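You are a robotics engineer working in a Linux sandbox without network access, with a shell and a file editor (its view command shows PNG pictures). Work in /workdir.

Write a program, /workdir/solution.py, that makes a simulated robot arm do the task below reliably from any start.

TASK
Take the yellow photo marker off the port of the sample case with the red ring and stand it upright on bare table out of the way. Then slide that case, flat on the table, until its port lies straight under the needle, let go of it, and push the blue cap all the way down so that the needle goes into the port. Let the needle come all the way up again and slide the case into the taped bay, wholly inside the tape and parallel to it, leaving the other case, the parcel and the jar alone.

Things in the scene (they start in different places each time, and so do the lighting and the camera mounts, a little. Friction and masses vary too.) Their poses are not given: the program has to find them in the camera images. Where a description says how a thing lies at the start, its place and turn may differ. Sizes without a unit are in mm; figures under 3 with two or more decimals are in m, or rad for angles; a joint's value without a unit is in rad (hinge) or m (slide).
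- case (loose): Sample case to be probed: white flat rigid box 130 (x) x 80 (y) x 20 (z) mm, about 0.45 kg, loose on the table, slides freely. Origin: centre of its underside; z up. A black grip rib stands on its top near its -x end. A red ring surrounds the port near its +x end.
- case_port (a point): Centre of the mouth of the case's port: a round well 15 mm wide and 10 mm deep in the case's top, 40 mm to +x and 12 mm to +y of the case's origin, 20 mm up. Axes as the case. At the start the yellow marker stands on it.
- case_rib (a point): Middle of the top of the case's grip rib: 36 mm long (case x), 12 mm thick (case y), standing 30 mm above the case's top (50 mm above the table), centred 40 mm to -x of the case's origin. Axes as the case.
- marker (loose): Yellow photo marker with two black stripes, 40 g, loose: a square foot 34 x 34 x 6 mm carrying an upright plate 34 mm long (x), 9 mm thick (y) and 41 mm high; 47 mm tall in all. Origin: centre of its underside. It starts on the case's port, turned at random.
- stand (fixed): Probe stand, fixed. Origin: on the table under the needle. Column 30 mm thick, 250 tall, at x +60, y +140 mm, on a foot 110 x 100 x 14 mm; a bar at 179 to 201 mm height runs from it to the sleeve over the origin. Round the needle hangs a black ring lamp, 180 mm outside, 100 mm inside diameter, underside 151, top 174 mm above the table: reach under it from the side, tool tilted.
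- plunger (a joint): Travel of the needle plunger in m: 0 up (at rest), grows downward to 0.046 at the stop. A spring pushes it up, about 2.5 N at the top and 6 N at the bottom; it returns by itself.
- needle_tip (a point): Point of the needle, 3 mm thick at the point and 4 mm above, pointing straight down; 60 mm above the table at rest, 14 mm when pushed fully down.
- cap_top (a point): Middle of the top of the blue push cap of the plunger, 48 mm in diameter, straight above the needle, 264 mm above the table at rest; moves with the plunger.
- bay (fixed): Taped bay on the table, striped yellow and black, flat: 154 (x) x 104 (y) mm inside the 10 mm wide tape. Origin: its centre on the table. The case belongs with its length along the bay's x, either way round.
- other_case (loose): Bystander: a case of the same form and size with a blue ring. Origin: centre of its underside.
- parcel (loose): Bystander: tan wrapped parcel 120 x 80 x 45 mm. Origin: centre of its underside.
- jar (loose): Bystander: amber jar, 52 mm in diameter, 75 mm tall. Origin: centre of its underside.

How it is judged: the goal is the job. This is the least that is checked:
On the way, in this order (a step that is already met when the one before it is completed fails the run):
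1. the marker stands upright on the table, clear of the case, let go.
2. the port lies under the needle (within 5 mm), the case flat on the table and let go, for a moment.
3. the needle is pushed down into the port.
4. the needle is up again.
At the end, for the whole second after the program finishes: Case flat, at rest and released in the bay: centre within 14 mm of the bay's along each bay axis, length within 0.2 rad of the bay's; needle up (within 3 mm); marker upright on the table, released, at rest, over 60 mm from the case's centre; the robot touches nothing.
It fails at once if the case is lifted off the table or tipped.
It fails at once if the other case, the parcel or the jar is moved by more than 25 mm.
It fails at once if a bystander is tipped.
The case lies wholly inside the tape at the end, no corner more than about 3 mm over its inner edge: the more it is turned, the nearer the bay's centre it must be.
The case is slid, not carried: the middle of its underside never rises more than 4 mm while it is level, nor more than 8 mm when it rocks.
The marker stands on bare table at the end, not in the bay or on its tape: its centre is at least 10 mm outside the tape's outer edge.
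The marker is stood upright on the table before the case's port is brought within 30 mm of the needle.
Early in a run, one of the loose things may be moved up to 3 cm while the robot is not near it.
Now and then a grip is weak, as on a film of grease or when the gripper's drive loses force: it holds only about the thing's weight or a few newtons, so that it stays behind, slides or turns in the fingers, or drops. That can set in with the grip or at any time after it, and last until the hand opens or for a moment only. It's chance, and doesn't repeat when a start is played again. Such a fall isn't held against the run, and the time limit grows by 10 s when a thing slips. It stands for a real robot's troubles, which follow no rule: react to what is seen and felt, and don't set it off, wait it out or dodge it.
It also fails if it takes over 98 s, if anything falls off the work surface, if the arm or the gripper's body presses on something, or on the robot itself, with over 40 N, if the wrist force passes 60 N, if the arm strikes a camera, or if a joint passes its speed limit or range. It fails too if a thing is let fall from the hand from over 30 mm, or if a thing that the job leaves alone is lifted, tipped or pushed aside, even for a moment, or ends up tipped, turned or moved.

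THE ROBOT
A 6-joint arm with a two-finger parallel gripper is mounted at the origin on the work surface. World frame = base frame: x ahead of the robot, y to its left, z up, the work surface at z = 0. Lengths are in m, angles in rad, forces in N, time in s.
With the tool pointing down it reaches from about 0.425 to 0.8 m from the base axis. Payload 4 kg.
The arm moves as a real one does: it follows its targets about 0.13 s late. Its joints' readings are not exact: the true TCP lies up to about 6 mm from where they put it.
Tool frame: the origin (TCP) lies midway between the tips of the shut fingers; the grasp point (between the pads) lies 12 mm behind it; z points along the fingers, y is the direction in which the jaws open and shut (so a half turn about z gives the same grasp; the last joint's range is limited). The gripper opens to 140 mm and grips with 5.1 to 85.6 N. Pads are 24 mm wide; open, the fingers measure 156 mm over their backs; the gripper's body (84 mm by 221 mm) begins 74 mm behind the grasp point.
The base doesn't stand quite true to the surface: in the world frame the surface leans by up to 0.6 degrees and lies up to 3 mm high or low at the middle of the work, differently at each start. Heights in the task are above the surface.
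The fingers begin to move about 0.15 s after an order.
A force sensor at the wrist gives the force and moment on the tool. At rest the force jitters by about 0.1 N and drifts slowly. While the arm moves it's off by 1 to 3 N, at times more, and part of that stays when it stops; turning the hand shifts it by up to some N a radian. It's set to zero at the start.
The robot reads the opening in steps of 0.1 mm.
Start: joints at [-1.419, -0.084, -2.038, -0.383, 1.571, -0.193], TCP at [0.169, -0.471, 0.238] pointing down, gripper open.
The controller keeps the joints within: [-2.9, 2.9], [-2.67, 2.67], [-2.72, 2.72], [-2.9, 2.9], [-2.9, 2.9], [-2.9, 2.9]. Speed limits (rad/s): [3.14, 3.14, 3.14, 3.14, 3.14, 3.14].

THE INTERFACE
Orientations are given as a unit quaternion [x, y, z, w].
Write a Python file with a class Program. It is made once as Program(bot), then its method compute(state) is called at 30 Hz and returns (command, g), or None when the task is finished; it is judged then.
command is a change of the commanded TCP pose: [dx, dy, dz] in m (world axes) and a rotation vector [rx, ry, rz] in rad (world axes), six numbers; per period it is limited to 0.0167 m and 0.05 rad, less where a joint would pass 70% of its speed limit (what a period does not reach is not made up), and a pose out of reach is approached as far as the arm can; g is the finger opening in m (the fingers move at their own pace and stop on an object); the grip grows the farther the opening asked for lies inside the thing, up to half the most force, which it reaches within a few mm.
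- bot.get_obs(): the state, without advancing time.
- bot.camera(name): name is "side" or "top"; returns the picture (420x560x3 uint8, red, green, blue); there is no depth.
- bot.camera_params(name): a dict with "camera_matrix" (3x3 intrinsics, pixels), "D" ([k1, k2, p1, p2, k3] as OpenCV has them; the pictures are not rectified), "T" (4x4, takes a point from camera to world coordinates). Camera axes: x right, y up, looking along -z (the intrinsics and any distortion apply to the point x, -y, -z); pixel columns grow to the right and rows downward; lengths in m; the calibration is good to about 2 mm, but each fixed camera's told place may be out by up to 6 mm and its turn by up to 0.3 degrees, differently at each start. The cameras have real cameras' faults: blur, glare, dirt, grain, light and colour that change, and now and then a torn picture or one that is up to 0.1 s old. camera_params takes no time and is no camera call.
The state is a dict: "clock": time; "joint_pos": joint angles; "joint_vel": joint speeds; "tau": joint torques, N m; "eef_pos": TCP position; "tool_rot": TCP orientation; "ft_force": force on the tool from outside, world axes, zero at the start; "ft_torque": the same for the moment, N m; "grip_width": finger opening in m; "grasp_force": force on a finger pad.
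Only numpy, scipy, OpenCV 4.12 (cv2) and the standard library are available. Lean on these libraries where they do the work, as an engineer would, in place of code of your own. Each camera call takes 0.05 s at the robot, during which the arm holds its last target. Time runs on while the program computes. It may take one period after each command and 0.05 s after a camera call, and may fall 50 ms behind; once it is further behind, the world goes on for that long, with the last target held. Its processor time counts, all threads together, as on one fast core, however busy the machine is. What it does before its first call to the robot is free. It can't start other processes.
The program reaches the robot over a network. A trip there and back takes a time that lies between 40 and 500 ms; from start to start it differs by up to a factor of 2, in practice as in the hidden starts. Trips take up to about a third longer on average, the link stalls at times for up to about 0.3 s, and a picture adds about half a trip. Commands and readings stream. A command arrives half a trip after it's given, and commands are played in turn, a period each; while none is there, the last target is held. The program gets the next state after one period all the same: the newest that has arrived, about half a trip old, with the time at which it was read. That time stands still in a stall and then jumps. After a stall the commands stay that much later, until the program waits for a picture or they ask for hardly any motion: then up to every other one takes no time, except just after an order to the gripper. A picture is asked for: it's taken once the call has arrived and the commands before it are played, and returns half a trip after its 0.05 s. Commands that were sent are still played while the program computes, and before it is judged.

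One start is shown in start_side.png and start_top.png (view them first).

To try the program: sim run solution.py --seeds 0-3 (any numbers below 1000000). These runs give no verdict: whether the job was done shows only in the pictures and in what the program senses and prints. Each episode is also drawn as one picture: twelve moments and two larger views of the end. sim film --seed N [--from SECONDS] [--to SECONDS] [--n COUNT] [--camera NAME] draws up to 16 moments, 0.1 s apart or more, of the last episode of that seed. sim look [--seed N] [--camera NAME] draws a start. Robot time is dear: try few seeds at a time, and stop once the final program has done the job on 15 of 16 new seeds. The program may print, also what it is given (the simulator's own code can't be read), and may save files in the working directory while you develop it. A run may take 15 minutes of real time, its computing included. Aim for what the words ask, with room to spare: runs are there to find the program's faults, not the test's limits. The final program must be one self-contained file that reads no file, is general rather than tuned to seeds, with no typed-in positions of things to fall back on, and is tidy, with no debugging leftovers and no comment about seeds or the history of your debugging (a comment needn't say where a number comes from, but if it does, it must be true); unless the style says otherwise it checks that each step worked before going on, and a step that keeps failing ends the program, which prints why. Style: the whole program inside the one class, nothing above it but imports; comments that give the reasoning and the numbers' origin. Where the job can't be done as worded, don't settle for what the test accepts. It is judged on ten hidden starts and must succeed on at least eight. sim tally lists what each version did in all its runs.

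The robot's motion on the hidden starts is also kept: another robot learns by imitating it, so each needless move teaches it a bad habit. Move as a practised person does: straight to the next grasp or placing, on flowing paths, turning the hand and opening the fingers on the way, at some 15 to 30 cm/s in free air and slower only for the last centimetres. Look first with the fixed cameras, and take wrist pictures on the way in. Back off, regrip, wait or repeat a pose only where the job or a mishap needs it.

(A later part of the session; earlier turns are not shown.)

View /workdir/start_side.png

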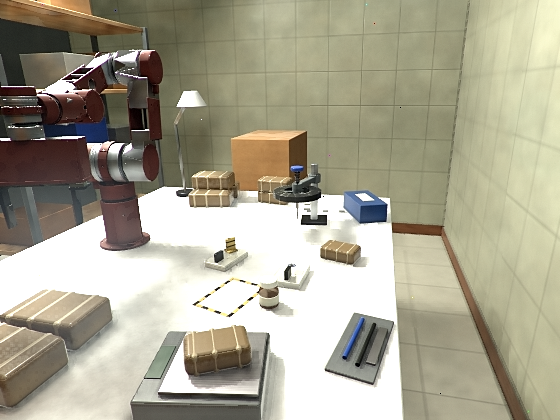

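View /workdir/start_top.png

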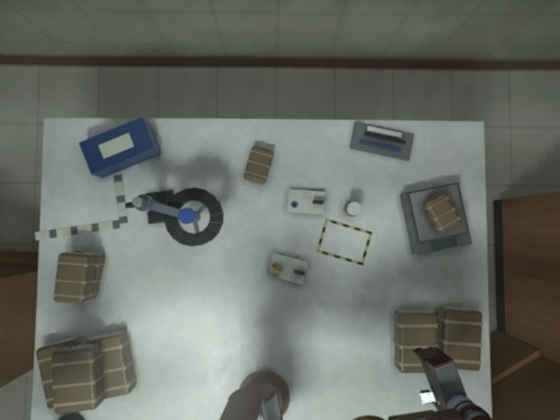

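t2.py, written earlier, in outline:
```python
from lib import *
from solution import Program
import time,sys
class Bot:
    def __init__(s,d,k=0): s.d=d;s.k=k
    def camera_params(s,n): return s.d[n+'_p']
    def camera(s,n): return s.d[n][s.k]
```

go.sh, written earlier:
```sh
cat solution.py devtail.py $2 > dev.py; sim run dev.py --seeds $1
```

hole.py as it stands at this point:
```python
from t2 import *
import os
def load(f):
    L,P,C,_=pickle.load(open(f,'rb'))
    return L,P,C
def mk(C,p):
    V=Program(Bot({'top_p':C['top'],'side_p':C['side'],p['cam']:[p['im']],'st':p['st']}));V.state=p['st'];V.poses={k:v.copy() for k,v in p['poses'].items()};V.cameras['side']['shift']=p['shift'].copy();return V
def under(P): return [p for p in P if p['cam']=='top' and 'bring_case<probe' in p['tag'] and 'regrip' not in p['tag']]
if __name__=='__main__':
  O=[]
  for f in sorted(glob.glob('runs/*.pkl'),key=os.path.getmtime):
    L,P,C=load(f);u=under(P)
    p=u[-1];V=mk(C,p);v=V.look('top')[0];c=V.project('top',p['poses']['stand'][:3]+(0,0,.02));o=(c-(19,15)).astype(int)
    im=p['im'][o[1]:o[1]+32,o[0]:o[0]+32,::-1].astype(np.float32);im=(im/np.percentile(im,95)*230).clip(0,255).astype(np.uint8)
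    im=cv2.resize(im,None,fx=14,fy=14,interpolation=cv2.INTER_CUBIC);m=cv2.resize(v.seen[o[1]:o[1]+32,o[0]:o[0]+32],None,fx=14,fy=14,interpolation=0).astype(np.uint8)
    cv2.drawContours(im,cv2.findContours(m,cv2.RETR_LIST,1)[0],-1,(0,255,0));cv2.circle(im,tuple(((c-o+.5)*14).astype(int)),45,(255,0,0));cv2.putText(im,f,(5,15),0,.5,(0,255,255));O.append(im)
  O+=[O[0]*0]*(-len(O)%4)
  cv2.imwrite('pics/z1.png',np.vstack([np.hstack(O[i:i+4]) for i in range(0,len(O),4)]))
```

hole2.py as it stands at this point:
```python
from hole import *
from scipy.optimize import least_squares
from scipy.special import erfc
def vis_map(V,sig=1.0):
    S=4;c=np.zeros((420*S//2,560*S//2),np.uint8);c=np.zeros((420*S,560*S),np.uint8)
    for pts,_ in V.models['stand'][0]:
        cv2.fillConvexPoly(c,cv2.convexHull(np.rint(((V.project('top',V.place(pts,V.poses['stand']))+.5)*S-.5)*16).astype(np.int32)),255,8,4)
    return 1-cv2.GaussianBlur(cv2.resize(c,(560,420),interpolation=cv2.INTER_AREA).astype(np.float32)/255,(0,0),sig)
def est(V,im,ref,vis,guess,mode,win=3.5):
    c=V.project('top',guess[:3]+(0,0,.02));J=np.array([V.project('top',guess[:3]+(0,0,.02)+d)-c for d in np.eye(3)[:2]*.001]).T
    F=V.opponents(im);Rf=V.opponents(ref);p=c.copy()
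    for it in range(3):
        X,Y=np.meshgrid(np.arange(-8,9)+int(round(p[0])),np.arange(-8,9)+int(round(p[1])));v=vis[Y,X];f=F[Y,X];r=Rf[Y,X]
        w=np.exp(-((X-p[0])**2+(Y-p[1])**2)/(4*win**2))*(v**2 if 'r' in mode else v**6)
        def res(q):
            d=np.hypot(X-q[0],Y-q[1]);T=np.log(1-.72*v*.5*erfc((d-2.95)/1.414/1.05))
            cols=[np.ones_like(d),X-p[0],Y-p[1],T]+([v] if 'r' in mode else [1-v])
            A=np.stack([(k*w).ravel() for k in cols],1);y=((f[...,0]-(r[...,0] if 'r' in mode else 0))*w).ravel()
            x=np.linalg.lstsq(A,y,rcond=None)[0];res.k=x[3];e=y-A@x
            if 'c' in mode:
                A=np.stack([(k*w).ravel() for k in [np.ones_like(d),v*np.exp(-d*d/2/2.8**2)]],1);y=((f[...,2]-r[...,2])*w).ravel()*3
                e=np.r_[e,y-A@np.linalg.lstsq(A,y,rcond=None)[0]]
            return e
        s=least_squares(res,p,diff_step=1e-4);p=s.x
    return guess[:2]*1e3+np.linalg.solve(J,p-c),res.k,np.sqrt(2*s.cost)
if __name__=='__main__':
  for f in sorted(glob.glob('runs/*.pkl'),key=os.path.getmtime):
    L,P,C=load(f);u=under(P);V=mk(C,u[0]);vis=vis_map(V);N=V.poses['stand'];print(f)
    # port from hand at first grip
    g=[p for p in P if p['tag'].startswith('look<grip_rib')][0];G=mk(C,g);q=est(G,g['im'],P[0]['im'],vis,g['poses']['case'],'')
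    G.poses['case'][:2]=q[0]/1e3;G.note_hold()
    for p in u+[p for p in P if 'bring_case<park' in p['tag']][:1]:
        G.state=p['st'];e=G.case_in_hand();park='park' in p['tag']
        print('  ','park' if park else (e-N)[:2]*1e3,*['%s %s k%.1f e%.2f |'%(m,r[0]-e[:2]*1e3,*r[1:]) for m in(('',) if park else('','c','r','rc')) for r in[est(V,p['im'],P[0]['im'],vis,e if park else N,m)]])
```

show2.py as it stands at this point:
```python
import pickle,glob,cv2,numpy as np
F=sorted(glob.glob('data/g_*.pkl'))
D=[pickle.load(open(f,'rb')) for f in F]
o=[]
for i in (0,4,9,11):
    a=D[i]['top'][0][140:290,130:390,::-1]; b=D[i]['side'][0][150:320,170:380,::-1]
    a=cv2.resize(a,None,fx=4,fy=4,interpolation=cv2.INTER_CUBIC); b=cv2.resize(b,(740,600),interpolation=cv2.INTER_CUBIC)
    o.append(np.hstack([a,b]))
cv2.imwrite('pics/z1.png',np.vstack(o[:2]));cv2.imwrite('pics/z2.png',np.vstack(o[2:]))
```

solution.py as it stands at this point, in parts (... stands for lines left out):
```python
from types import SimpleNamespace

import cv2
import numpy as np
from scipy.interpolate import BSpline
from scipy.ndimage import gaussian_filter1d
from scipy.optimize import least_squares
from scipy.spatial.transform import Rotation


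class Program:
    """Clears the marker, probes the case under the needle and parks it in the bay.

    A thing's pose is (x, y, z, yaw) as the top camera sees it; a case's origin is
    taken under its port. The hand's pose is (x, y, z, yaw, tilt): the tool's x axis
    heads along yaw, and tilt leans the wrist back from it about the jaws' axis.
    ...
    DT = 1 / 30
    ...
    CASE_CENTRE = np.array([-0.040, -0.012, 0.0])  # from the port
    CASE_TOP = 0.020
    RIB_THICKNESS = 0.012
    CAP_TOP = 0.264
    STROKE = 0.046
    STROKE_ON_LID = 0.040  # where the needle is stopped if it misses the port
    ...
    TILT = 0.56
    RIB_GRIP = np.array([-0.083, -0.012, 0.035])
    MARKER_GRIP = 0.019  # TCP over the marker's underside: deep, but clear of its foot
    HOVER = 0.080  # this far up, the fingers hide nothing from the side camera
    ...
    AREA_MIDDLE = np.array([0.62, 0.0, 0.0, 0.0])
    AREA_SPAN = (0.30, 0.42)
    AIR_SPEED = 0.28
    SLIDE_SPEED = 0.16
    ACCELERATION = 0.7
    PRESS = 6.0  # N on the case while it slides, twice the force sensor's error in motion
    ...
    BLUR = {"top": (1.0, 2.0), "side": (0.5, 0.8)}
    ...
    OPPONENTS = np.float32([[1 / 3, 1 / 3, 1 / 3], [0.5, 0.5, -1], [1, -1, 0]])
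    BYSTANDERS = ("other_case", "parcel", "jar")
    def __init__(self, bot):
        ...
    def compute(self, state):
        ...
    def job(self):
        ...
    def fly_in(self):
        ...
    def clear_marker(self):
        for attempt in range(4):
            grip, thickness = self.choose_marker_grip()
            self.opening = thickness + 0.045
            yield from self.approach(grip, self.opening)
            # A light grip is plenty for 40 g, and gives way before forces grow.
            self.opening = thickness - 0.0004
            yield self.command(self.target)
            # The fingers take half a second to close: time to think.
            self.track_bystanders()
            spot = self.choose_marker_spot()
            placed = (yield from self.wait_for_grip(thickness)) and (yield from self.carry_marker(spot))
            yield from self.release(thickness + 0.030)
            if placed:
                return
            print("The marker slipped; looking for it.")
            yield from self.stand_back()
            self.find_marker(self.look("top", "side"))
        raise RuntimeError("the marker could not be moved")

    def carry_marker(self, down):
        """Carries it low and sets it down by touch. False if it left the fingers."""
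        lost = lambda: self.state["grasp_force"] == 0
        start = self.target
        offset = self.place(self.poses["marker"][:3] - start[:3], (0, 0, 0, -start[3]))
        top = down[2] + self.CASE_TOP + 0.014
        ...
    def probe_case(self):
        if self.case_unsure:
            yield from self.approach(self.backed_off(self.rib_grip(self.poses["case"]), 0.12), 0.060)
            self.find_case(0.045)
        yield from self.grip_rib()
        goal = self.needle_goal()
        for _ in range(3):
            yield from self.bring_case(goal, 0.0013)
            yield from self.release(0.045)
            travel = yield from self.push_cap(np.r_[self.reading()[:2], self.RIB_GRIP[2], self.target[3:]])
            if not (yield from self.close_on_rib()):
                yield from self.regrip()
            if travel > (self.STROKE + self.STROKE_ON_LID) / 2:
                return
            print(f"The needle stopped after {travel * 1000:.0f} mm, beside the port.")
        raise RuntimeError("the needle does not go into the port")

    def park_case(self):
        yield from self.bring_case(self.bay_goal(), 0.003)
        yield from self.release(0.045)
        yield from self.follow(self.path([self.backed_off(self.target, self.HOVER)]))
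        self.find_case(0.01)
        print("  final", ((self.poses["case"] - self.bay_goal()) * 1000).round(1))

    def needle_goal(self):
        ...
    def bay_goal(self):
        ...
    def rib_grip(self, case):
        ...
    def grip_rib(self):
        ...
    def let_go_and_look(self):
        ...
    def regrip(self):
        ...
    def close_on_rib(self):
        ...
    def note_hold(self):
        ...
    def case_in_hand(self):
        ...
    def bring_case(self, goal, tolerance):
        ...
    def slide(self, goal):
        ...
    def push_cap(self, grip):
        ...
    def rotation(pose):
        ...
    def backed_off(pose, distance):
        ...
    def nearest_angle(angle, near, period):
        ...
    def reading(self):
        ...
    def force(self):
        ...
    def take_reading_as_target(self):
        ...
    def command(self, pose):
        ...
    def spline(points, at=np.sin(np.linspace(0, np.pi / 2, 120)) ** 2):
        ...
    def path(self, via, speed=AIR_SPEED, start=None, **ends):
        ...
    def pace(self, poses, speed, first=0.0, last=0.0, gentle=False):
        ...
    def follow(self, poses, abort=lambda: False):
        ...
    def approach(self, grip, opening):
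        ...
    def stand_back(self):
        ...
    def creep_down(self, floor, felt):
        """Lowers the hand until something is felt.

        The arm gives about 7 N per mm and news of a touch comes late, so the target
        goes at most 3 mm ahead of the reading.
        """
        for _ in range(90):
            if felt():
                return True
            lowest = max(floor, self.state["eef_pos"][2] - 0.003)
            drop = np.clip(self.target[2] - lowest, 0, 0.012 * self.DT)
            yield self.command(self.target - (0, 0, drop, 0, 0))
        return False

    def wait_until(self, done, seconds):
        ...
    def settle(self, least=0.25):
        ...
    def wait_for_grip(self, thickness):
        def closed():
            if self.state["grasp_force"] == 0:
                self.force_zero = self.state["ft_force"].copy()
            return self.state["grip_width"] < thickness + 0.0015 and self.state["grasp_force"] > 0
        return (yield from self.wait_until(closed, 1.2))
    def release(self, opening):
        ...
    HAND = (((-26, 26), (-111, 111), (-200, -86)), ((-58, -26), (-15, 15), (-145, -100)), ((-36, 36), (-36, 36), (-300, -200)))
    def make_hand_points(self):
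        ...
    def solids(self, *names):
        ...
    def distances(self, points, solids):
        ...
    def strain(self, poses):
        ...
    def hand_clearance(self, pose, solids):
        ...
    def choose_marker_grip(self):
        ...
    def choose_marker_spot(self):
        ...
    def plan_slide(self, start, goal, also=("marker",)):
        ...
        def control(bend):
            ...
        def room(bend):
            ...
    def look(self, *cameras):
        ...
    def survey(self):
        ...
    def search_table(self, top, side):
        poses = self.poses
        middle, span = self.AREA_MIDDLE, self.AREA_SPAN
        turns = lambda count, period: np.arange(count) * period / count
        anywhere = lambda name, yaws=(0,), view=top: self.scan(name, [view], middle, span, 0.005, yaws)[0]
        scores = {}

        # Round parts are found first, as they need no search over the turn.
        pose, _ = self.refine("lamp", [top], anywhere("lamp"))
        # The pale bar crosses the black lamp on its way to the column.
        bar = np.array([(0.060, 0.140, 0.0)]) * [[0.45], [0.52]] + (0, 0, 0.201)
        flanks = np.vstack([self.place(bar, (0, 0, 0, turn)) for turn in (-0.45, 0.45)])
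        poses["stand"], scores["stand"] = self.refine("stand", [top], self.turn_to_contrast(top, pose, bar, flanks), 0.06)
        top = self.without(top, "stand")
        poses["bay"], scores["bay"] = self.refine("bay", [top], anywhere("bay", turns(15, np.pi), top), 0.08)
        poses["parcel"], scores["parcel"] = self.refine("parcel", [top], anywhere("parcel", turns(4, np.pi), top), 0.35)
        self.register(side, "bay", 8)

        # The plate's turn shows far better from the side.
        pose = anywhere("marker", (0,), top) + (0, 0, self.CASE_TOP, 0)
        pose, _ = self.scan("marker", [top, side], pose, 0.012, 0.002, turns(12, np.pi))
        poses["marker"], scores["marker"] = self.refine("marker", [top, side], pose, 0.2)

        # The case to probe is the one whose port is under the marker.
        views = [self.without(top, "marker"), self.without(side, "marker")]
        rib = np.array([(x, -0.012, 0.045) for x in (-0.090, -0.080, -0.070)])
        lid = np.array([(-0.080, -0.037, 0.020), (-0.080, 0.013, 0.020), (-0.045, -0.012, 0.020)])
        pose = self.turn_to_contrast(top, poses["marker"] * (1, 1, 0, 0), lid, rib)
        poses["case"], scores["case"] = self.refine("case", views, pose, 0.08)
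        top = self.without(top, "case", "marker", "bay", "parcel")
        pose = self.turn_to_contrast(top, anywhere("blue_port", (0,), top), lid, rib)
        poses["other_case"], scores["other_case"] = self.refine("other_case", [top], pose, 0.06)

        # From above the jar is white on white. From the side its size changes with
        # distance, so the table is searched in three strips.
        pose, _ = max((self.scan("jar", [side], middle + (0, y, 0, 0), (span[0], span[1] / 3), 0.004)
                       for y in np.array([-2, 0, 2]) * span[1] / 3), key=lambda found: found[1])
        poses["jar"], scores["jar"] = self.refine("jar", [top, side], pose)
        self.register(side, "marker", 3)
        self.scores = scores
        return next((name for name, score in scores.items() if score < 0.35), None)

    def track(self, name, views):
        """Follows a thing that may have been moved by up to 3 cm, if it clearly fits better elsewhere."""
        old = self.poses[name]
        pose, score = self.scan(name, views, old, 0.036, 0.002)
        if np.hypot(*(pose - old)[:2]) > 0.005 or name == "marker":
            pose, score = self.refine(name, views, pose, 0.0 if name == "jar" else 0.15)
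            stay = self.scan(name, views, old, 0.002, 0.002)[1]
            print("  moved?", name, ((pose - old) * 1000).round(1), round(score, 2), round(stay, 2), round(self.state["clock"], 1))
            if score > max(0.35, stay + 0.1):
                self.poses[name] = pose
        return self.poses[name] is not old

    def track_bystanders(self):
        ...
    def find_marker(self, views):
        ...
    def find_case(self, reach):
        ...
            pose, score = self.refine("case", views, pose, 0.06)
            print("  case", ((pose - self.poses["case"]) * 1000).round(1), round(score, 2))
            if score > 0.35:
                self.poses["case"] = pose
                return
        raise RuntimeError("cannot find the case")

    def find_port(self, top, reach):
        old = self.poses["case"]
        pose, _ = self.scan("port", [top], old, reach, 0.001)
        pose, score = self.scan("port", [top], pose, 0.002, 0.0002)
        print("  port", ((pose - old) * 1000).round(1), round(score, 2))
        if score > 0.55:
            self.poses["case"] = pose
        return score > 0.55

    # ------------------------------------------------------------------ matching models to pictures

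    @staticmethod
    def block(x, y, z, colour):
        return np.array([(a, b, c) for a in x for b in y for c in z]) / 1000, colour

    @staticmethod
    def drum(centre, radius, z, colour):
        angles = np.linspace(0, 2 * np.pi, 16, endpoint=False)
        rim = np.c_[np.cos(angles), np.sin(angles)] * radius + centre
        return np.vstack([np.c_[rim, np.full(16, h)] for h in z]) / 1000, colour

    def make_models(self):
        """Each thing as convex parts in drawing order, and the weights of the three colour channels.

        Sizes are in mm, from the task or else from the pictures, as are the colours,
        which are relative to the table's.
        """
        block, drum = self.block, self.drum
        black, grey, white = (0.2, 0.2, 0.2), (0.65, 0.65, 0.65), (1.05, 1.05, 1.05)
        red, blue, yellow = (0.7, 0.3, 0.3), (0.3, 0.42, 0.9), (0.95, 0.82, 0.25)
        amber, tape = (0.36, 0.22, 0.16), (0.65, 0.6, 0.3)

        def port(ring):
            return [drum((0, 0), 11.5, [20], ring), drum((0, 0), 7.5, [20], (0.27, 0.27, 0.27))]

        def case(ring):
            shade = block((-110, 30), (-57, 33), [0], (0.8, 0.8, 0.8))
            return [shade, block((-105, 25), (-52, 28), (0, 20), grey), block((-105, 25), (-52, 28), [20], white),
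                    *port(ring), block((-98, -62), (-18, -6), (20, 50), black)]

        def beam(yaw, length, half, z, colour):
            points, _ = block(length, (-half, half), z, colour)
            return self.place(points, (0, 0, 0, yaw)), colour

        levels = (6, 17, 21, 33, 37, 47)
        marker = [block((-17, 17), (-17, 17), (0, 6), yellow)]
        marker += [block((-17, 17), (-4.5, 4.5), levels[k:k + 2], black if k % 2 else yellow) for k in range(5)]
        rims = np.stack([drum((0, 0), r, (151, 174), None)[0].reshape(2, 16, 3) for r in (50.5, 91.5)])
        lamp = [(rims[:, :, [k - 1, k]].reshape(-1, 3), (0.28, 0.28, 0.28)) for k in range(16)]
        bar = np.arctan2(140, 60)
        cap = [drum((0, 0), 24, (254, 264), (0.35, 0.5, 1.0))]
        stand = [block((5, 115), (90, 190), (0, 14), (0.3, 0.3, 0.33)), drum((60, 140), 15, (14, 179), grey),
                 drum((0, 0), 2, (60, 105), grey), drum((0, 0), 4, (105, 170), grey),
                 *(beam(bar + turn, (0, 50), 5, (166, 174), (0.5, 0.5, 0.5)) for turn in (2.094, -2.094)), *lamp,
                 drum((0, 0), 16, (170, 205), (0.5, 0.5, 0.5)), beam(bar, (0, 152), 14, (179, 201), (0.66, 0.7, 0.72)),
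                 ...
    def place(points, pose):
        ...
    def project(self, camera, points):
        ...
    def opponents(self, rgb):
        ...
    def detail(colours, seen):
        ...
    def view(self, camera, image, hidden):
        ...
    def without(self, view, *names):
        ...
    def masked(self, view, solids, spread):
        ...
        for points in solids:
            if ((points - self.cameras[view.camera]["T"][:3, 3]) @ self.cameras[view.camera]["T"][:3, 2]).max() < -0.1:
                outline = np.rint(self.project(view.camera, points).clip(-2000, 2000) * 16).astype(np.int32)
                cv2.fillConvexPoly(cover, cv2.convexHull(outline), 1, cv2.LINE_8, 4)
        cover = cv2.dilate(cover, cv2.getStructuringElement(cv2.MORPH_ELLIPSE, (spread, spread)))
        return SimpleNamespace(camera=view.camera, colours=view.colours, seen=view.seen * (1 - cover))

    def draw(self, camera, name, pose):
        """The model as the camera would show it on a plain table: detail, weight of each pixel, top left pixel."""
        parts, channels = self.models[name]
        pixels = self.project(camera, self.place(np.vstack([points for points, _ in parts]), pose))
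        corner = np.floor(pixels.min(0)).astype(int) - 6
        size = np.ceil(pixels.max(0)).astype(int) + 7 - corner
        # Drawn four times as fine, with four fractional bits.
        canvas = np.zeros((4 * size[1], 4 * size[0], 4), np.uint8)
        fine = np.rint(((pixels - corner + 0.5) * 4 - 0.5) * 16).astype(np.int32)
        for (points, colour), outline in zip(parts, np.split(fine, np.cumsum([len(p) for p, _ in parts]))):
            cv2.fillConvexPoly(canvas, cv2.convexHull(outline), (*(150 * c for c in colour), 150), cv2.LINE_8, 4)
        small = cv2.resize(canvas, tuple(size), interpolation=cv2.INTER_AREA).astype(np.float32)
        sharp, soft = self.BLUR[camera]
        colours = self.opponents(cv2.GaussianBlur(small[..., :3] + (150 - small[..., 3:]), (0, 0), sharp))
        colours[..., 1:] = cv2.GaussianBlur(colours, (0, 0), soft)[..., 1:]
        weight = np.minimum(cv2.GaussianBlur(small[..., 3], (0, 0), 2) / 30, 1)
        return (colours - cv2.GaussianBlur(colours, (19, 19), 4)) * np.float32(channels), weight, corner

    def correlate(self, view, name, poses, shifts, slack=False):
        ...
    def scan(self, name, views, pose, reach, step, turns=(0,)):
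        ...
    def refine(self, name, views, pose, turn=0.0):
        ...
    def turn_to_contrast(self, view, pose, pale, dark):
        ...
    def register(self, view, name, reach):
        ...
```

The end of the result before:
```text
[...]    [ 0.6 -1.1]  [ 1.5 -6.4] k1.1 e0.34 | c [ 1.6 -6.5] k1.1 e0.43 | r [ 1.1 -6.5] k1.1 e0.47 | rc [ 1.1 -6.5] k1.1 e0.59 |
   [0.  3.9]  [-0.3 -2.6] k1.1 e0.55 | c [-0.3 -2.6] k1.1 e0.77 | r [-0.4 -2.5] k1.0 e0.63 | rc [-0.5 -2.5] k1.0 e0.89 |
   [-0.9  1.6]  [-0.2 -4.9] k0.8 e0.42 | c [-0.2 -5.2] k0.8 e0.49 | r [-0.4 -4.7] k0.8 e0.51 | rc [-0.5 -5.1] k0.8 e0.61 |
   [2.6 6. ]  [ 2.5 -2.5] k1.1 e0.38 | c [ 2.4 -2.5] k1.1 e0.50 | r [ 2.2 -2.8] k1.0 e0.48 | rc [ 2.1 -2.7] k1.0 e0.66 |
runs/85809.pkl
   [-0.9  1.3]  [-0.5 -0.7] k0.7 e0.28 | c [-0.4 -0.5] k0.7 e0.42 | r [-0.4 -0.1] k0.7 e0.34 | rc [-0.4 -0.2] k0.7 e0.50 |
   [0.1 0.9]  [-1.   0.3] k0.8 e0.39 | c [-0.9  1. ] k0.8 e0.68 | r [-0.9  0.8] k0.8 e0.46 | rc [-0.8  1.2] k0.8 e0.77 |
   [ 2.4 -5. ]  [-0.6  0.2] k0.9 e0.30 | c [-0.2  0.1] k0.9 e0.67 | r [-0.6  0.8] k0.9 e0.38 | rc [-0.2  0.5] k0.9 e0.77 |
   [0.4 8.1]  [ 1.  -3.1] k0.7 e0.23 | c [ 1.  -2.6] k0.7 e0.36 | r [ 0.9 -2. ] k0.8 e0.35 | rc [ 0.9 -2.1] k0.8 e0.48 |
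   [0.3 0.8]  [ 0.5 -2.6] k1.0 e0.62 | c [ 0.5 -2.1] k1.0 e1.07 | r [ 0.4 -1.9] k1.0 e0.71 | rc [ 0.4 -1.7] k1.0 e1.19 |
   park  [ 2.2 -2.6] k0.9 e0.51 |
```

```bash
cd /workdir; python3 - <<'E'
s=open('solution.py').read()
def sub(a,b,new):
    global s
    i=s.index(a);j=s.index(b,i);s=s[:i]+new+s[j:]
def rep(a,b):
    global s
    assert a in s,a
    s=s.replace(a,b)
rep("from scipy.spatial.transform import Rotation\n","from scipy.spatial.transform import Rotation\nfrom scipy.special import ndtr\n")
sub('    def find_port','    # ------------------------------------------------------------------ matching','''    def find_port(self, top, reach):
        """Corrects the held case's place by its port. False if the port is not seen."""
        case = self.poses["case"]
        if np.hypot(*(case - self.poses["stand"])[:2]) < 0.03:
            pose, score = self.port_through_lamp(top, case, reach)
        else:
            pose, _ = self.scan("port", [top], case, reach, 0.001)
            pose, score = self.scan("port", [top], pose, 0.002, 0.0002)
        print("  port", ((pose - case) * 1000).round(1), round(score, 2))
        if score > 0.5:
            self.poses["case"] = pose
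        return score > 0.5

    def port_through_lamp(self, top, case, reach):
        """The port as seen through the lamp's hole, where spokes and rim crowd it.

        Taking away the picture of the empty stand cancels them. What is left is a dark
        disc, dimmed where the stand covers it, on a slope of shadow.
        """
        paint, corner = self.paint("top", "stand", self.poses["stand"])
        move = np.c_[np.eye(2), corner]
        clear = 1 - cv2.GaussianBlur(cv2.warpAffine(paint[..., 3] / 150, move, top.seen.shape[::-1]), (0, 0), self.BLUR["top"][0])
        change = SimpleNamespace(camera="top", colours=top.colours - self.empty_stand, seen=clear ** 2)
        pose, score = self.scan("port", [change], case, reach, 0.001)

        mouth = lambda xy: self.project("top", np.r_[xy, self.CASE_TOP])
        x, y = (grid.ravel() for grid in np.meshgrid(*(np.arange(-8, 9) + round(c) for c in mouth(pose[:2]))))
        clear, brightness = clear[y, x], change.colours[y, x, 0]
        radius = np.linalg.norm(mouth(pose[:2] + (0.0105, 0)) - mouth(pose[:2]))  # of the dark disc, from the pictures
        distance = lambda xy: np.linalg.norm(np.c_[x, y] - mouth(xy), axis=1)

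        def misfit(xy, weight):
            disc = np.log(1 - 0.72 * clear * ndtr((radius - distance(xy)) / self.BLUR["top"][0]))
            terms = np.c_[disc, clear, x - x.mean(), y - y.mean(), np.ones(len(x))] * weight[:, None]
            return terms @ np.linalg.lstsq(terms, brightness * weight, rcond=None)[0] - brightness * weight

        for _ in range(2):
            weight = clear ** 2 * np.exp(-(distance(pose[:2]) / 7) ** 2)
            pose[:2] = least_squares(misfit, pose[:2], x_scale=0.001, args=(weight,), bounds=(pose[:2] - 0.004, pose[:2] + 0.004)).x
        return pose, score

''')
rep('''        top = self.without(top, "stand")
''','''        top, self.empty_stand = self.without(top, "stand"), top.colours
''')
sub('    def draw(self','        sharp, soft','''    def paint(self, camera, name, pose):
        """A small picture of the model (red, green, blue, cover; 150 for the table's level) and its top left pixel."""
        parts, _ = self.models[name]
        pixels = self.project(camera, self.place(np.vstack([points for points, _ in parts]), pose))
        corner = np.floor(pixels.min(0)).astype(int) - 6
        size = np.ceil(pixels.max(0)).astype(int) + 7 - corner
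        # Drawn four times as fine, with four fractional bits.
        canvas = np.zeros((4 * size[1], 4 * size[0], 4), np.uint8)
        fine = np.rint(((pixels - corner + 0.5) * 4 - 0.5) * 16).astype(np.int32)
        for (_, colour), outline in zip(parts, np.split(fine, np.cumsum([len(points) for points, _ in parts]))):
            cv2.fillConvexPoly(canvas, cv2.convexHull(outline), (*(150 * c for c in colour), 150), cv2.LINE_8, 4)
        return cv2.resize(canvas, tuple(size), interpolation=cv2.INTER_AREA).astype(np.float32), corner

    def draw(self, camera, name, pose):
        """The model's detail as the camera would show it on a plain table, each pixel's weight, and the top left pixel."""
        small, corner = self.paint(camera, name, pose)
''')
rep("* np.float32(channels), weight","* np.float32(self.models[name][1]), weight")
rep("self.bring_case(goal, 0.0013)","self.bring_case(goal, 0.0016)")
rep("self.bring_case(self.bay_goal(), 0.003)","self.bring_case(self.bay_goal(), 0.004)")
open('solution.py','w').write(s)
E
cat > hole3.py <<'E'
from hole import *
for f in sorted(glob.glob('runs/*.pkl'),key=os.path.getmtime):
    L,P,C=load(f);u=under(P);V=mk(C,u[0]);N=V.poses['stand'];print(f,end=' ')
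    g=[p for p in P if p['tag'].startswith('look<grip_rib')][0];G=mk(C,g);G.find_port(G.look('top')[0],.016);G.note_hold()
    V.empty_stand=V.opponents(P[0]['im'])
    for p in u[:5]:
        G.state=p['st'];e=G.case_in_hand();t0=time.time()
        q,s=V.port_through_lamp(V.view('top',p['im'],[]),e,.012)
        print('  ',(q-e)[:2]*1e3,'%.2f'%s,end='')
    print('   empty',['%.2f'%V.port_through_lamp(V.view('top',p['im'],[]),N,.012)[1] for p in P[2:] if p['cam']=='top' and ('fly' in p['tag'] or 'park' in p['tag'])],'%.3f'%(time.time()-t0))
    b=[p for p in P if p['cam']=='side' and 'push_cap' in p['tag']]
    if b:
        S=mk(C,b[0]);v=S.view('side',P[1]['im'],[]);S.register(v,'stand',4);v=S.look('side')[0]
        q,s=S.refine('case',[v],b[0]['poses']['case']);print('      side: case-needle',(q-N)[:2]*1e3,'%.2f'%s,' top',(b[0]['poses']['case']-N)[:2]*1e3)
E
python3 hole3.py | grep -v '^  port'; python3 - <<'E'
import pickle,numpy as np
for f in('91750','77439'):
  L=pickle.load(open('/workdir/runs/%s.pkl'%f,'rb'))[0]
  print([(round(l['grasp_force'],1),round(l['grip_width']*1e3,2)) for l in L if l['tag']=='carry_marker'][:12])
  i=np.argmax([np.linalg.norm(l['ft_force']) for l in L]);print(L[i]['tag'],L[i]['clock'],L[i]['ft_force'])
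E
```

```text
runs/45268.pkl   port [1.4 0.  0.  0. ] 0.96
   [ 2. -1.] 0.85   [ 2.3 -1.4] 0.85   [2.5 0.6] 0.84   [ 2.4 -0.2] 0.87   [3.2 0.4] 0.86   empty ['0.03'] 0.220
runs/44401.pkl   port [-1.  1.  0.  0.] 0.97
   [-0.6 -0.8] 0.90   empty ['0.05', '0.04', '0.05'] 0.301
runs/77439.pkl   port [1.4 0.8 0.  0. ] 0.96
   [ 0.7 -0.6] 0.85   empty ['0.03', '0.03', '0.03'] 0.248
      side: case-needle [ 3.3 -8.9] 0.68  top [0.5 0.6]
runs/71277.pkl   port [ 1.8 -3.6  0.   0. ] 0.96
   [-0.5  1.9] 0.92   [-0.7  1.3] 0.88   empty ['0.05', '0.05', '0.08'] 0.318
      side: case-needle [ 0.2 -5.4] 0.66  top [-0.8  1.4]
runs/81479.pkl   port [-0.6  0.   0.   0. ] 0.93
   [-0.2 -2.1] 0.81   empty ['0.30', '0.42', '0.41', '0.39'] 0.382
      side: case-needle [ 0.4 -2.3] 0.48  top [-0.4  0.5]
runs/91750.pkl   port [3.6 1.2 0.  0. ] 0.92
   [ 0.9 -0.2] 0.93   [2.1 0.5] 0.93   [ 1.4 -1.4] 0.89   [1.5 0.2] 0.92   empty ['0.17', '0.11', '0.13'] 0.287
      side: case-needle [ 2.7 -6.3] 0.76  top [0.7 0.2]
runs/23740.pkl   port [2.6 1.8 0.  0. ] 0.93
   [ 0.7 -0.6] 0.88   [-0.2  0.4] 0.85   [ 0.1 -0.3] 0.81   [0.5 1.1] 0.84   [-0.4 -2.6] 0.91   empty ['0.07'] 0.150
runs/85809.pkl   port [0. 0. 0. 0.] 0.88
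   [-0.8  0.2] 0.86   [-1.2  1.1] 0.84   [-1.   0.9] 0.81   [ 0.5 -1.7] 0.93   [ 0.  -1.8] 0.78   empty ['0.21', '0.16', '0.20'] 0.301
      side: case-needle [ 2.5 -5.7] 0.55  top [-0.   0.1]
[(0.1, 10.16), (0.1, 9.44), (4.3, 8.95), (13.8, 8.95), (14.3, 8.95), (14.4, 8.95), (14.4, 8.95), (14.4, 8.95), (14.4, 8.95), (14.4, 8.95), (14.4, 8.95), (14.4, 8.95)]
push_cap 20.0333 [-19.47321189  -6.39980967  20.4214319 ]
[(0.0, 10.16), (0.0, 9.44), (4.4, 9.07), (12.3, 8.95), (14.6, 8.95), (14.6, 8.95), (14.6, 8.95), (14.6, 8.95), (14.6, 8.95), (14.6, 8.95), (14.6, 8.95), (14.6, 8.95)]
push_cap 19.0583 [-25.37029924 -17.19921619  22.57056399]
```

```bash
cd /workdir; cat > t6.py <<'E'
from t2 import *
res=pickle.load(open('data/res2.pkl','rb'));A=[]
for d,P in zip(D,res):
    V=Program(Bot(d));V.state=d['st'];V.poses=P;st=V.models['stand'][0]
    V.models['foot']=(st[:1],(1,0,0));V.models['up']=(st[1:],(1,0,0));V.models['needle']=([V.drum((0,0),2,(60,110),(.3,.3,.3))],(1,0,0))
    top=V.without(V.view('top',d['top'][0],[]),'up') if P.setdefault('up',P['stand']) is not None else 0
    f,s=V.refine('foot',[top],P['stand']);side=V.view('side',d['side'][0],[]);R=[]
    for k,q in(('bay','bay'),('other_case','other_case'),('stand','stand'),('foot','stand'),('needle','stand')):
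        P[k]=P[q];V.cameras['side']['shift']=np.zeros(2) if k=='bay' else R[0].copy();V.register(side,k,8 if k=='bay' else 3);R.append(V.cameras['side']['shift'].copy())
    A.append(np.r_[(f-P['stand'])[:2]*1e3,np.ravel(np.array(R[1:])-R[0])])
A=np.array(A);np.set_printoptions(precision=2);print('foot-lamp mm(top) | side px rel. to bay: case, stand, foot, needle');print(np.median(A,0));print(1.48*np.median(np.abs(A-np.median(A,0)),0))
E
python3 t6.py
```

```text
foot-lamp mm(top) | side px rel. to bay: case, stand, foot, needle
[ 0.25  3.5   0.1   0.3   0.05 -0.25  0.3  -0.5   0.    0.  ]
[1.48 1.48 0.59 0.74 0.52 0.81 0.74 1.11 0.89 2.07]
```

```bash
cd /workdir; cat > t7.py <<'E'
from t2 import *
res=pickle.load(open('data/res2.pkl','rb'));acc=[[],[],[],[]]
for d,P in zip(D,res):
    V=Program(Bot(d));N=P['stand'];im=np.mean(d['top'],0).astype(np.float32)
    pa,c=V.paint('top','stand',N);pa=cv2.warpAffine(pa,np.c_[np.eye(2),c],(560,420));mod=cv2.GaussianBlur(pa[...,:3]+150-pa[...,3:],(0,0),1)
    t=np.linspace(-.13,.13,520);X,Y=np.meshgrid(t,-t)
    for k,pts in enumerate((V.place(np.stack([X+.06,Y+.14,0*X+.014],-1),N),V.place(np.stack([X,Y,0*X+.174],-1),N*[1,1,1,0]))):
        uv=V.project('top',pts).astype(np.float32)
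        for j,I in enumerate((im,mod)):
            a=cv2.remap(I,uv,None,cv2.INTER_CUBIC);acc[2*k+j].append(a/np.percentile(a,80,axis=(0,1)))
A=[np.median(a,0) for a in acc]
def edges(p,lo,hi):
    g=np.abs(np.gradient(p));i=lo+g[lo:hi].argmax();w=g[i-8:i+9]**3;return (np.arange(i-8,i+9)@w/w.sum()-259.5)*.5
for n,a in zip(('img','model'),A[:2]):
    a=a.mean(2);print(n,'foot left,right,far',edges(a[190:230].mean(0),110,190).round(1),edges(a[190:230].mean(0),330,410).round(1),(-edges(a[:,165:200].mean(1),120,190)).round(1))
for n,a in zip(('img','model'),A[2:]):
    a=a.mean(2);col=a[:,190:205].mean(1);c2=a[:,250:270].mean(1);row=a[270:290].mean(0)
    print(n,'lamp near outer/inner',-edges(c2,410,480).round(1),-edges(c2,330,400).round(1),'far outer/inner',-edges(col,60,130).round(1),-edges(col,150,215).round(1),'left outer/inner',edges(row,50,110).round(1),edges(row,130,190).round(1),'right',edges(row,410,470).round(1),edges(row,330,390).round(1))
cv2.imwrite('pics/z1.png',(np.hstack(A)*190).clip(0,255).astype(np.uint8)[:,:,::-1])
E
python3 t7.py
```

View /workdir/pics/z1.png

```text
img foot left,right,far -55.0 54.4 52.7
model foot left,right,far -55.4 55.3 50.5
img lamp near outer/inner -93.2 -51.3 far outer/inner 83.3 34.7 left outer/inner -89.1 -49.5 right 89.4 49.2
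model lamp near outer/inner -93.7 -49.1 far outer/inner 84.7 31.8 left outer/inner -89.9 -47.6 right 90.0 47.6
```

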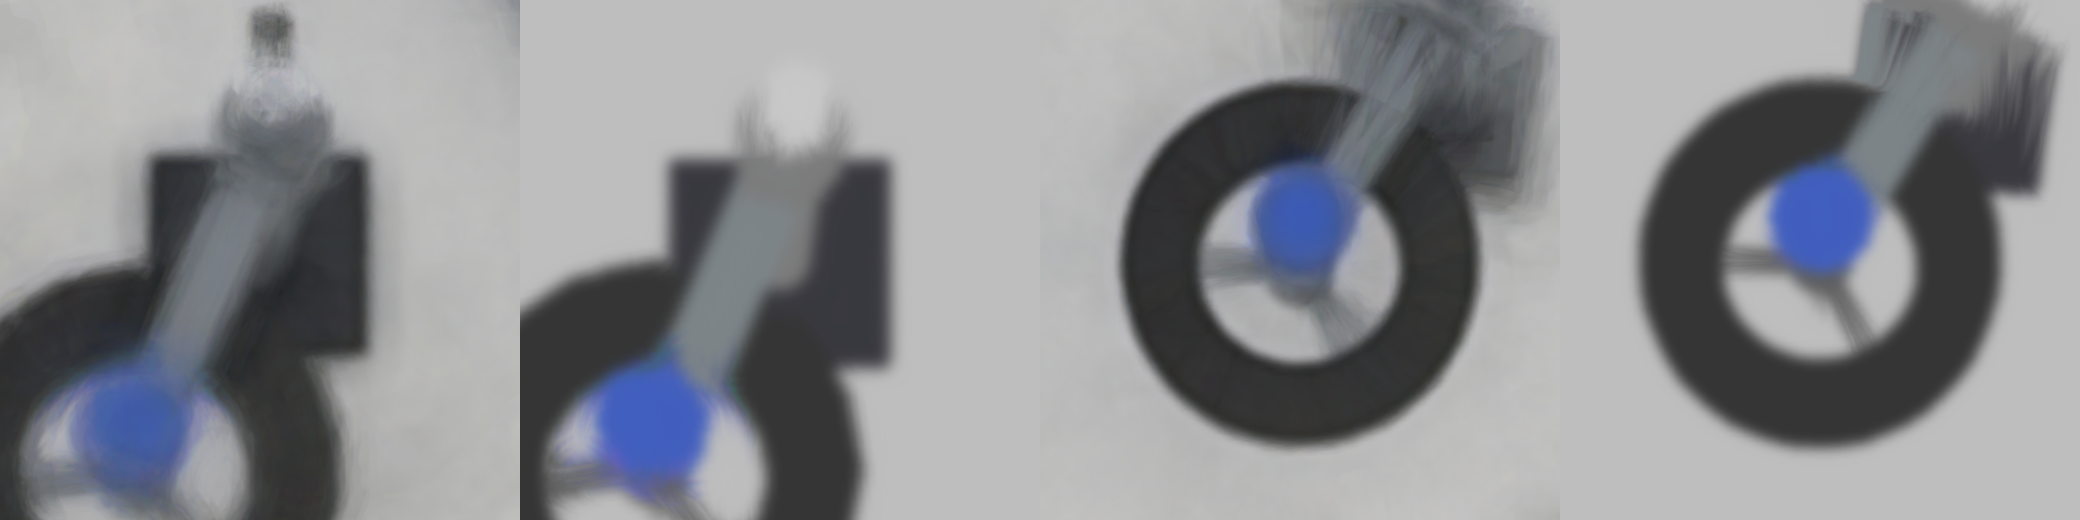

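```bash
cd /workdir; cat > t8.py <<'E'
from t2 import *
res=pickle.load(open('data/res2.pkl','rb'));acc=[[],[]]
for d,P in zip(D,res):
    V=Program(Bot(d));N=P['stand'];im=np.mean(d['top'],0).astype(np.float32)
    v=N[:2]-d['top_p']['T'][:2,3];a=np.arctan2(v[1],v[0])
    sp=N[3]+np.arctan2(140,60)-2.094-(a-np.pi)
    if sp<.5: continue
    pa,c=V.paint('top','stand',N);pa=cv2.warpAffine(pa,np.c_[np.eye(2),c],(560,420));mod=cv2.GaussianBlur(pa[...,:3]+150-pa[...,3:],(0,0),1)
    t=np.linspace(-.03,.03,481);X,Y=np.meshgrid(t,-t)
    uv=V.project('top',V.place(np.stack([X,Y,0*X+.06],-1),(*N[:3],a))).astype(np.float32)
    for j,I in enumerate((im,mod)):
        b=cv2.remap(I,uv,None,cv2.INTER_CUBIC).mean(2);acc[j].append(b/b[280:320,200:240].mean())
A=[np.mean(a,0) for a in acc];print(len(acc[0]));np.set_printoptions(precision=3)
for a in A: print((a[232:249].mean(0)-(a[184:200].mean(0)+a[281:297].mean(0))/2)[160:361:16])
print(np.arange(160,361,16)/8-30)
o=np.hstack(A);o=((o-.6)*500).clip(0,255).astype(np.uint8)
for k in(0,481): cv2.drawMarker(o,(240+k,240),0,0,10)
cv2.imwrite('pics/z1.png',o)
E
python3 t8.py
```

View /workdir/pics/z1.png

```text
26
[ 0.007  0.008  0.007 -0.003 -0.024 -0.052 -0.067 -0.068 -0.049 -0.02   0.001  0.007  0.005]
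[ 0.006  0.007  0.002 -0.012 -0.032 -0.054 -0.068 -0.076 -0.074 -0.067 -0.058 -0.044 -0.03 ]
[-10.  -8.  -6.  -4.  -2.   0.   2.   4.   6.   8.  10.  12.  14.]
```

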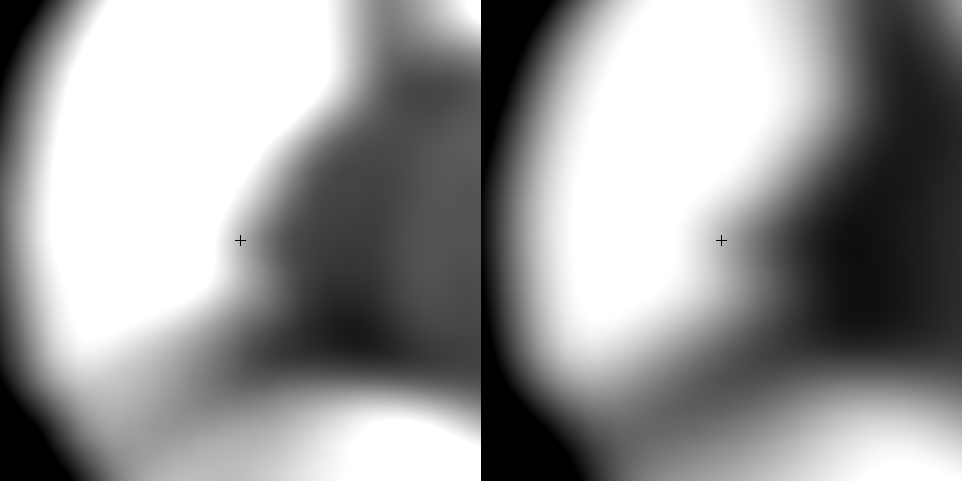

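```bash
cd /workdir; python3 - <<'E'
s=open('solution.py').read()
def rep(a,b):
    global s
    assert a in s,a
    s=s.replace(a,b)
rep("""        if score > 0.5:
            self.poses["case"] = pose
        return score > 0.5""","""        if score > 0.6:
            self.poses["case"] = pose
        return score > 0.6""")
rep('''and self.state["grasp_force"] > 0
''','''and self.state["grasp_force"] > 2
''')
rep("drum((0, 0), 16, (170, 205)","drum((0, 0), 16, (157, 205)")
rep('''            if felt():
                return True
''','''            if felt():
                yield self.command(np.r_[self.target[:2], max(self.target[2], self.state["eef_pos"][2] - 0.001), self.target[3:]])
                return True
''')
rep('''        if np.hypot(*(pose - old)[:2]) > 0.005 or name == "marker":''','''        if np.hypot(*(pose - old)[:2]) > 0.005:''')
open('solution.py','w').write(s)
E
rm runs/*; sh go.sh 6-17 | grep -v -e drawn -e '  port' | cut -c1-150 | sed 's/(forces smoothed.*limit)//'
```

```text
seed 6: ran (27.88 s, 0.28 s of it while the program computed)
  peaks : {'wrist_N': 23.01, 'joint_speed': 0.33}
  printed:
    log 85809.pkl
      set down True 1.2
      marker [ 3.3 -2.7  0.   0. ] 0.81
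      moved? other_case [-24.3  26.5   0.   -4.8] 0.33 0.24 10.6
      seen-goal [-1.2  2.6  0.   2. ] 13.3
      seen-goal [-0.4  1.2  0.   1.3] 13.9
      cap 47.6 45.6 46.5 48.2 zerr -0.8
      seen-goal [ 0.6  0.5  0.  -0.8] 25.1
      case [ 0.  -0.5  0.  31.2] 0.52
      final [ 0.6 -0.   0.  30.4]
    Done.
seed 7: ran (28.36 s, 0.28 s of it while the program computed)
  peaks : {'wrist_N': 27.18, 'joint_speed': 0.41}
  printed:
    log 23740.pkl
      set down True -0.6
      marker [ 1.5 -1.   0.   0. ] 0.77
      seen-goal [2.4 0.6 0.  3.1] 13.1
      seen-goal [-0.4  1.9  0.   1.4] 13.7
      cap 47.4 45.3 44.2 46.9 zerr -0.6
      seen-goal [-1.  -0.1  0.  -1. ] 25.6
      case [-2.   0.   0.  -3.9] 0.55
      final [-3.  -0.1  0.  -4.6]
    Done.
seed 8: ran (32.77 s, 0.41 s of it while the program computed)
  peaks : {'wrist_N': 27.29, 'joint_speed': 0.42}
  printed:
    log 82813.pkl
      set down True 0.9
      marker [4.  1.5 0.  0. ] 0.86
      seen-goal [-0.9 -7.4  0.   1.9] 13.4
    The case is not held as it should be; looking for it.
      case [ 0.8  2.3  0.  -5.2] 0.85
      marker [3.5 1.3 0.  0. ] 0.85
      seen-goal [0.2 0.6 0.  0.7] 17.8
      cap 46.9 45.8 43.7 46.8 zerr -4.8
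      seen-goal [-1.1  0.   0.  -0.2] 30.0
      case [ 0.   0.5  0.  23.3] 0.64
      final [-1.1  0.5  0.  23.4]
    Done.
seed 9: ran (27.2 s, 0.24 s of it while the program computed)
  peaks : {'wrist_N': 23.54, 'joint_speed': 0.54}
  printed:
    log 72605.pkl
      set down True 1.0
      marker [ 3.8 -4.   0.   0. ] 0.75
      seen-goal [0.5 2.8 0.  1.1] 12.7
      seen-goal [-0.4  1.3  0.   1.4] 13.4
      cap 47.2 45.4 43.9 47.0 zerr -5.8
      seen-goal [2.1 0.6 0.  0.6] 24.4
      case [-0.5  0.5  0.   8. ] 0.6
      final [1.6 1.1 0.  8.7]
    Done.
seed 10: ran (28.04 s, 0.47 s of it while the program computed)
  peaks : {'wrist_N': 23.71, 'joint_speed': 0.36}
  printed:
    log 90041.pkl
      set down True 0.7
      marker [-0.8 -3.3  0.   0. ] 0.8
      seen-goal [2.9 2.  0.  0.9] 12.8
      seen-goal [-0.7  1.   0.   0.2] 13.4
      cap 47.4 46.1 44.4 47.0 zerr -1.5
      seen-goal [-4.   2.5  0.  -0.5] 24.5
      seen-goal [-0.5 -1.   0.   0.1] 25.1
      case [ 0.5  1.   0.  21.6] 0.61
      final [ 0.   0.   0.  21.7]
    Done.
seed 11: ran (29.08 s, 0.43 s of it while the program computed)
  peaks : {'wrist_N': 26.82, 'joint_speed': 0.41}
  printed:
    log 98192.pkl
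      set down True 0.4
      marker [-3.7  1.7  0.   0. ] 0.79
      seen-goal [0.5 3.4 0.  2.4] 12.4
      seen-goal [-0.3  2.2  0.   1.3] 13.0
      seen-goal [-0.6  0.1  0.   0.1] 13.7
      cap 47.0 45.5 44.0 47.1 zerr -7.9
      seen-goal [ 0.8  6.   0.  -0.5] 25.6
      seen-goal [-1.   1.6  0.  -0.2] 26.3
      case [  0.5   0.    0.  -11.3] 0.61
      final [ -0.5   1.6   0.  -11.5]
    Done.
seed 12: ran (31.32 s, 0.29 s of it while the program computed)
  peaks : {'wrist_N': 27.66, 'joint_speed': 0.43}
  printed:
    log 33667.pkl
      set down True -0.5
      marker [ 3.  -3.3  0.   0. ] 0.76
      moved? other_case [ -3.8   4.    0.  128.5] 0.14 0.11 10.6
      seen-goal [ 0.7 -3.2  0.  -0.8] 14.0
      seen-goal [2.5 4.4 0.  0.7] 14.7
      seen-goal [-2.9 -3.2  0.   1. ] 15.4
      seen-goal [ 0.9 -1.6  0.  -1.2] 16.1
      cap 47.9 45.0 44.4 46.9 zerr -5.4
      seen-goal [-0.6  4.1  0.   0.6] 27.6
      seen-goal [-0.7 -0.   0.  -0.2] 28.2
      case [  1.5  -0.3   0.  -21. ] 0.59
      final [  0.8  -0.3   0.  -21. ]
    Done.
seed 13: ran (26.96 s, 0.38 s of it while the program computed)
  peaks : {'wrist_N': 20.6, 'joint_speed': 0.37}
  printed:
    log 54748.pkl
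      moved? other_case [-0.2 -1.8  0.  -7. ] 0.44 0.45 5.2
      set down True 1.1
      marker [6.8 0.  0.  0. ] 0.9
      seen-goal [0.6 2.3 0.  2.2] 12.8
      seen-goal [0.2 1.9 0.  1.3] 13.3
      cap 47.0 45.2 44.3 46.8 zerr -3.3
      seen-goal [ 1.3  1.7  0.  -0.2] 24.2
      case [-2.8  0.5  0.  45.5] 0.66
      final [-1.4  2.2  0.  45.5]
    Done.
seed 14: ran (27.47 s, 0.28 s of it while the program computed)
  peaks : {'wrist_N': 29.77, 'joint_speed': 0.49}
  printed:
    log 68197.pkl
      set down True -0.1
      marker [-0.3 -1.   0.   0. ] 0.79
      seen-goal [-0.6  0.2  0.   0.9] 12.8
      cap 46.8 45.3 44.5 47.0 zerr -5.7
      seen-goal [ 0.8 -0.8  0.  -0.6] 24.6
      case [-2.2  0.   0.   4.3] 0.57
      final [-1.5 -0.8  0.   3.9]
    Done.
seed 15: ran (28.88 s, 0.27 s of it while the program computed)
  peaks : {'wrist_N': 25.71, 'joint_speed': 0.34}
  printed:
    log 9644.pkl
      set down True 0.4
      marker [ 1.3 -0.3  0.   0. ] 0.85
      seen-goal [-0.5  1.6  0.   2.7] 13.8
      seen-goal [-0.6  1.7  0.   1.6] 14.4
      cap 47.2 46.0 43.5 47.0 zerr -4.8
      seen-goal [-0.2  3.4  0.  -1. ] 26.0
      case [-3.5  1.   0.   6.8] 0.57
      final [-3.7  4.4  0.   6.1]
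    Done.
seed 16: ran (28.82 s, 0.28 s of it while the program computed)
  peaks : {'wrist_N': 21.19, 'joint_speed': 0.3}
  printed:
    log 25329.pkl
      set down True 0.7
      marker [-3.2  0.5  0.   0. ] 0.66
      seen-goal [-0.5 -2.7  0.  -1.1] 13.9
      seen-goal [1.  2.9 0.  1.8] 14.6
      seen-goal [ 1.4 -0.7  0.  -0.7] 15.2
      cap 48.4 45.3 45.7 48.0 zerr -3.2
      seen-goal [ 0.1 -1.1  0.  -0.7] 26.1
      case [-2.2 -0.8  0.  18.4] 0.57
      final [-2.1 -1.9  0.  17.9]
    Done.
seed 17: ran (27.47 s, 0.45 s of it while the program computed)
  peaks : {'wrist_N': 24.38, 'joint_speed': 0.32}
  printed:
    log 49677.pkl
      set down True -0.4
      marker [-3.7 -3.8  0.   0. ] 0.86
      seen-goal [ 0.7 -2.6  0.  -0.4] 13.1
      seen-goal [-0.  -1.1  0.   0.7] 13.7
      cap 46.8 45.3 45.9 48.8 zerr -1.5
      seen-goal [-3.9 -0.8  0.   0.7] 24.7
      case [-0.2 -0.5  0.  28.1] 0.6
      final [-4.1 -1.3  0.  29. ]
    Done.
12 run
```

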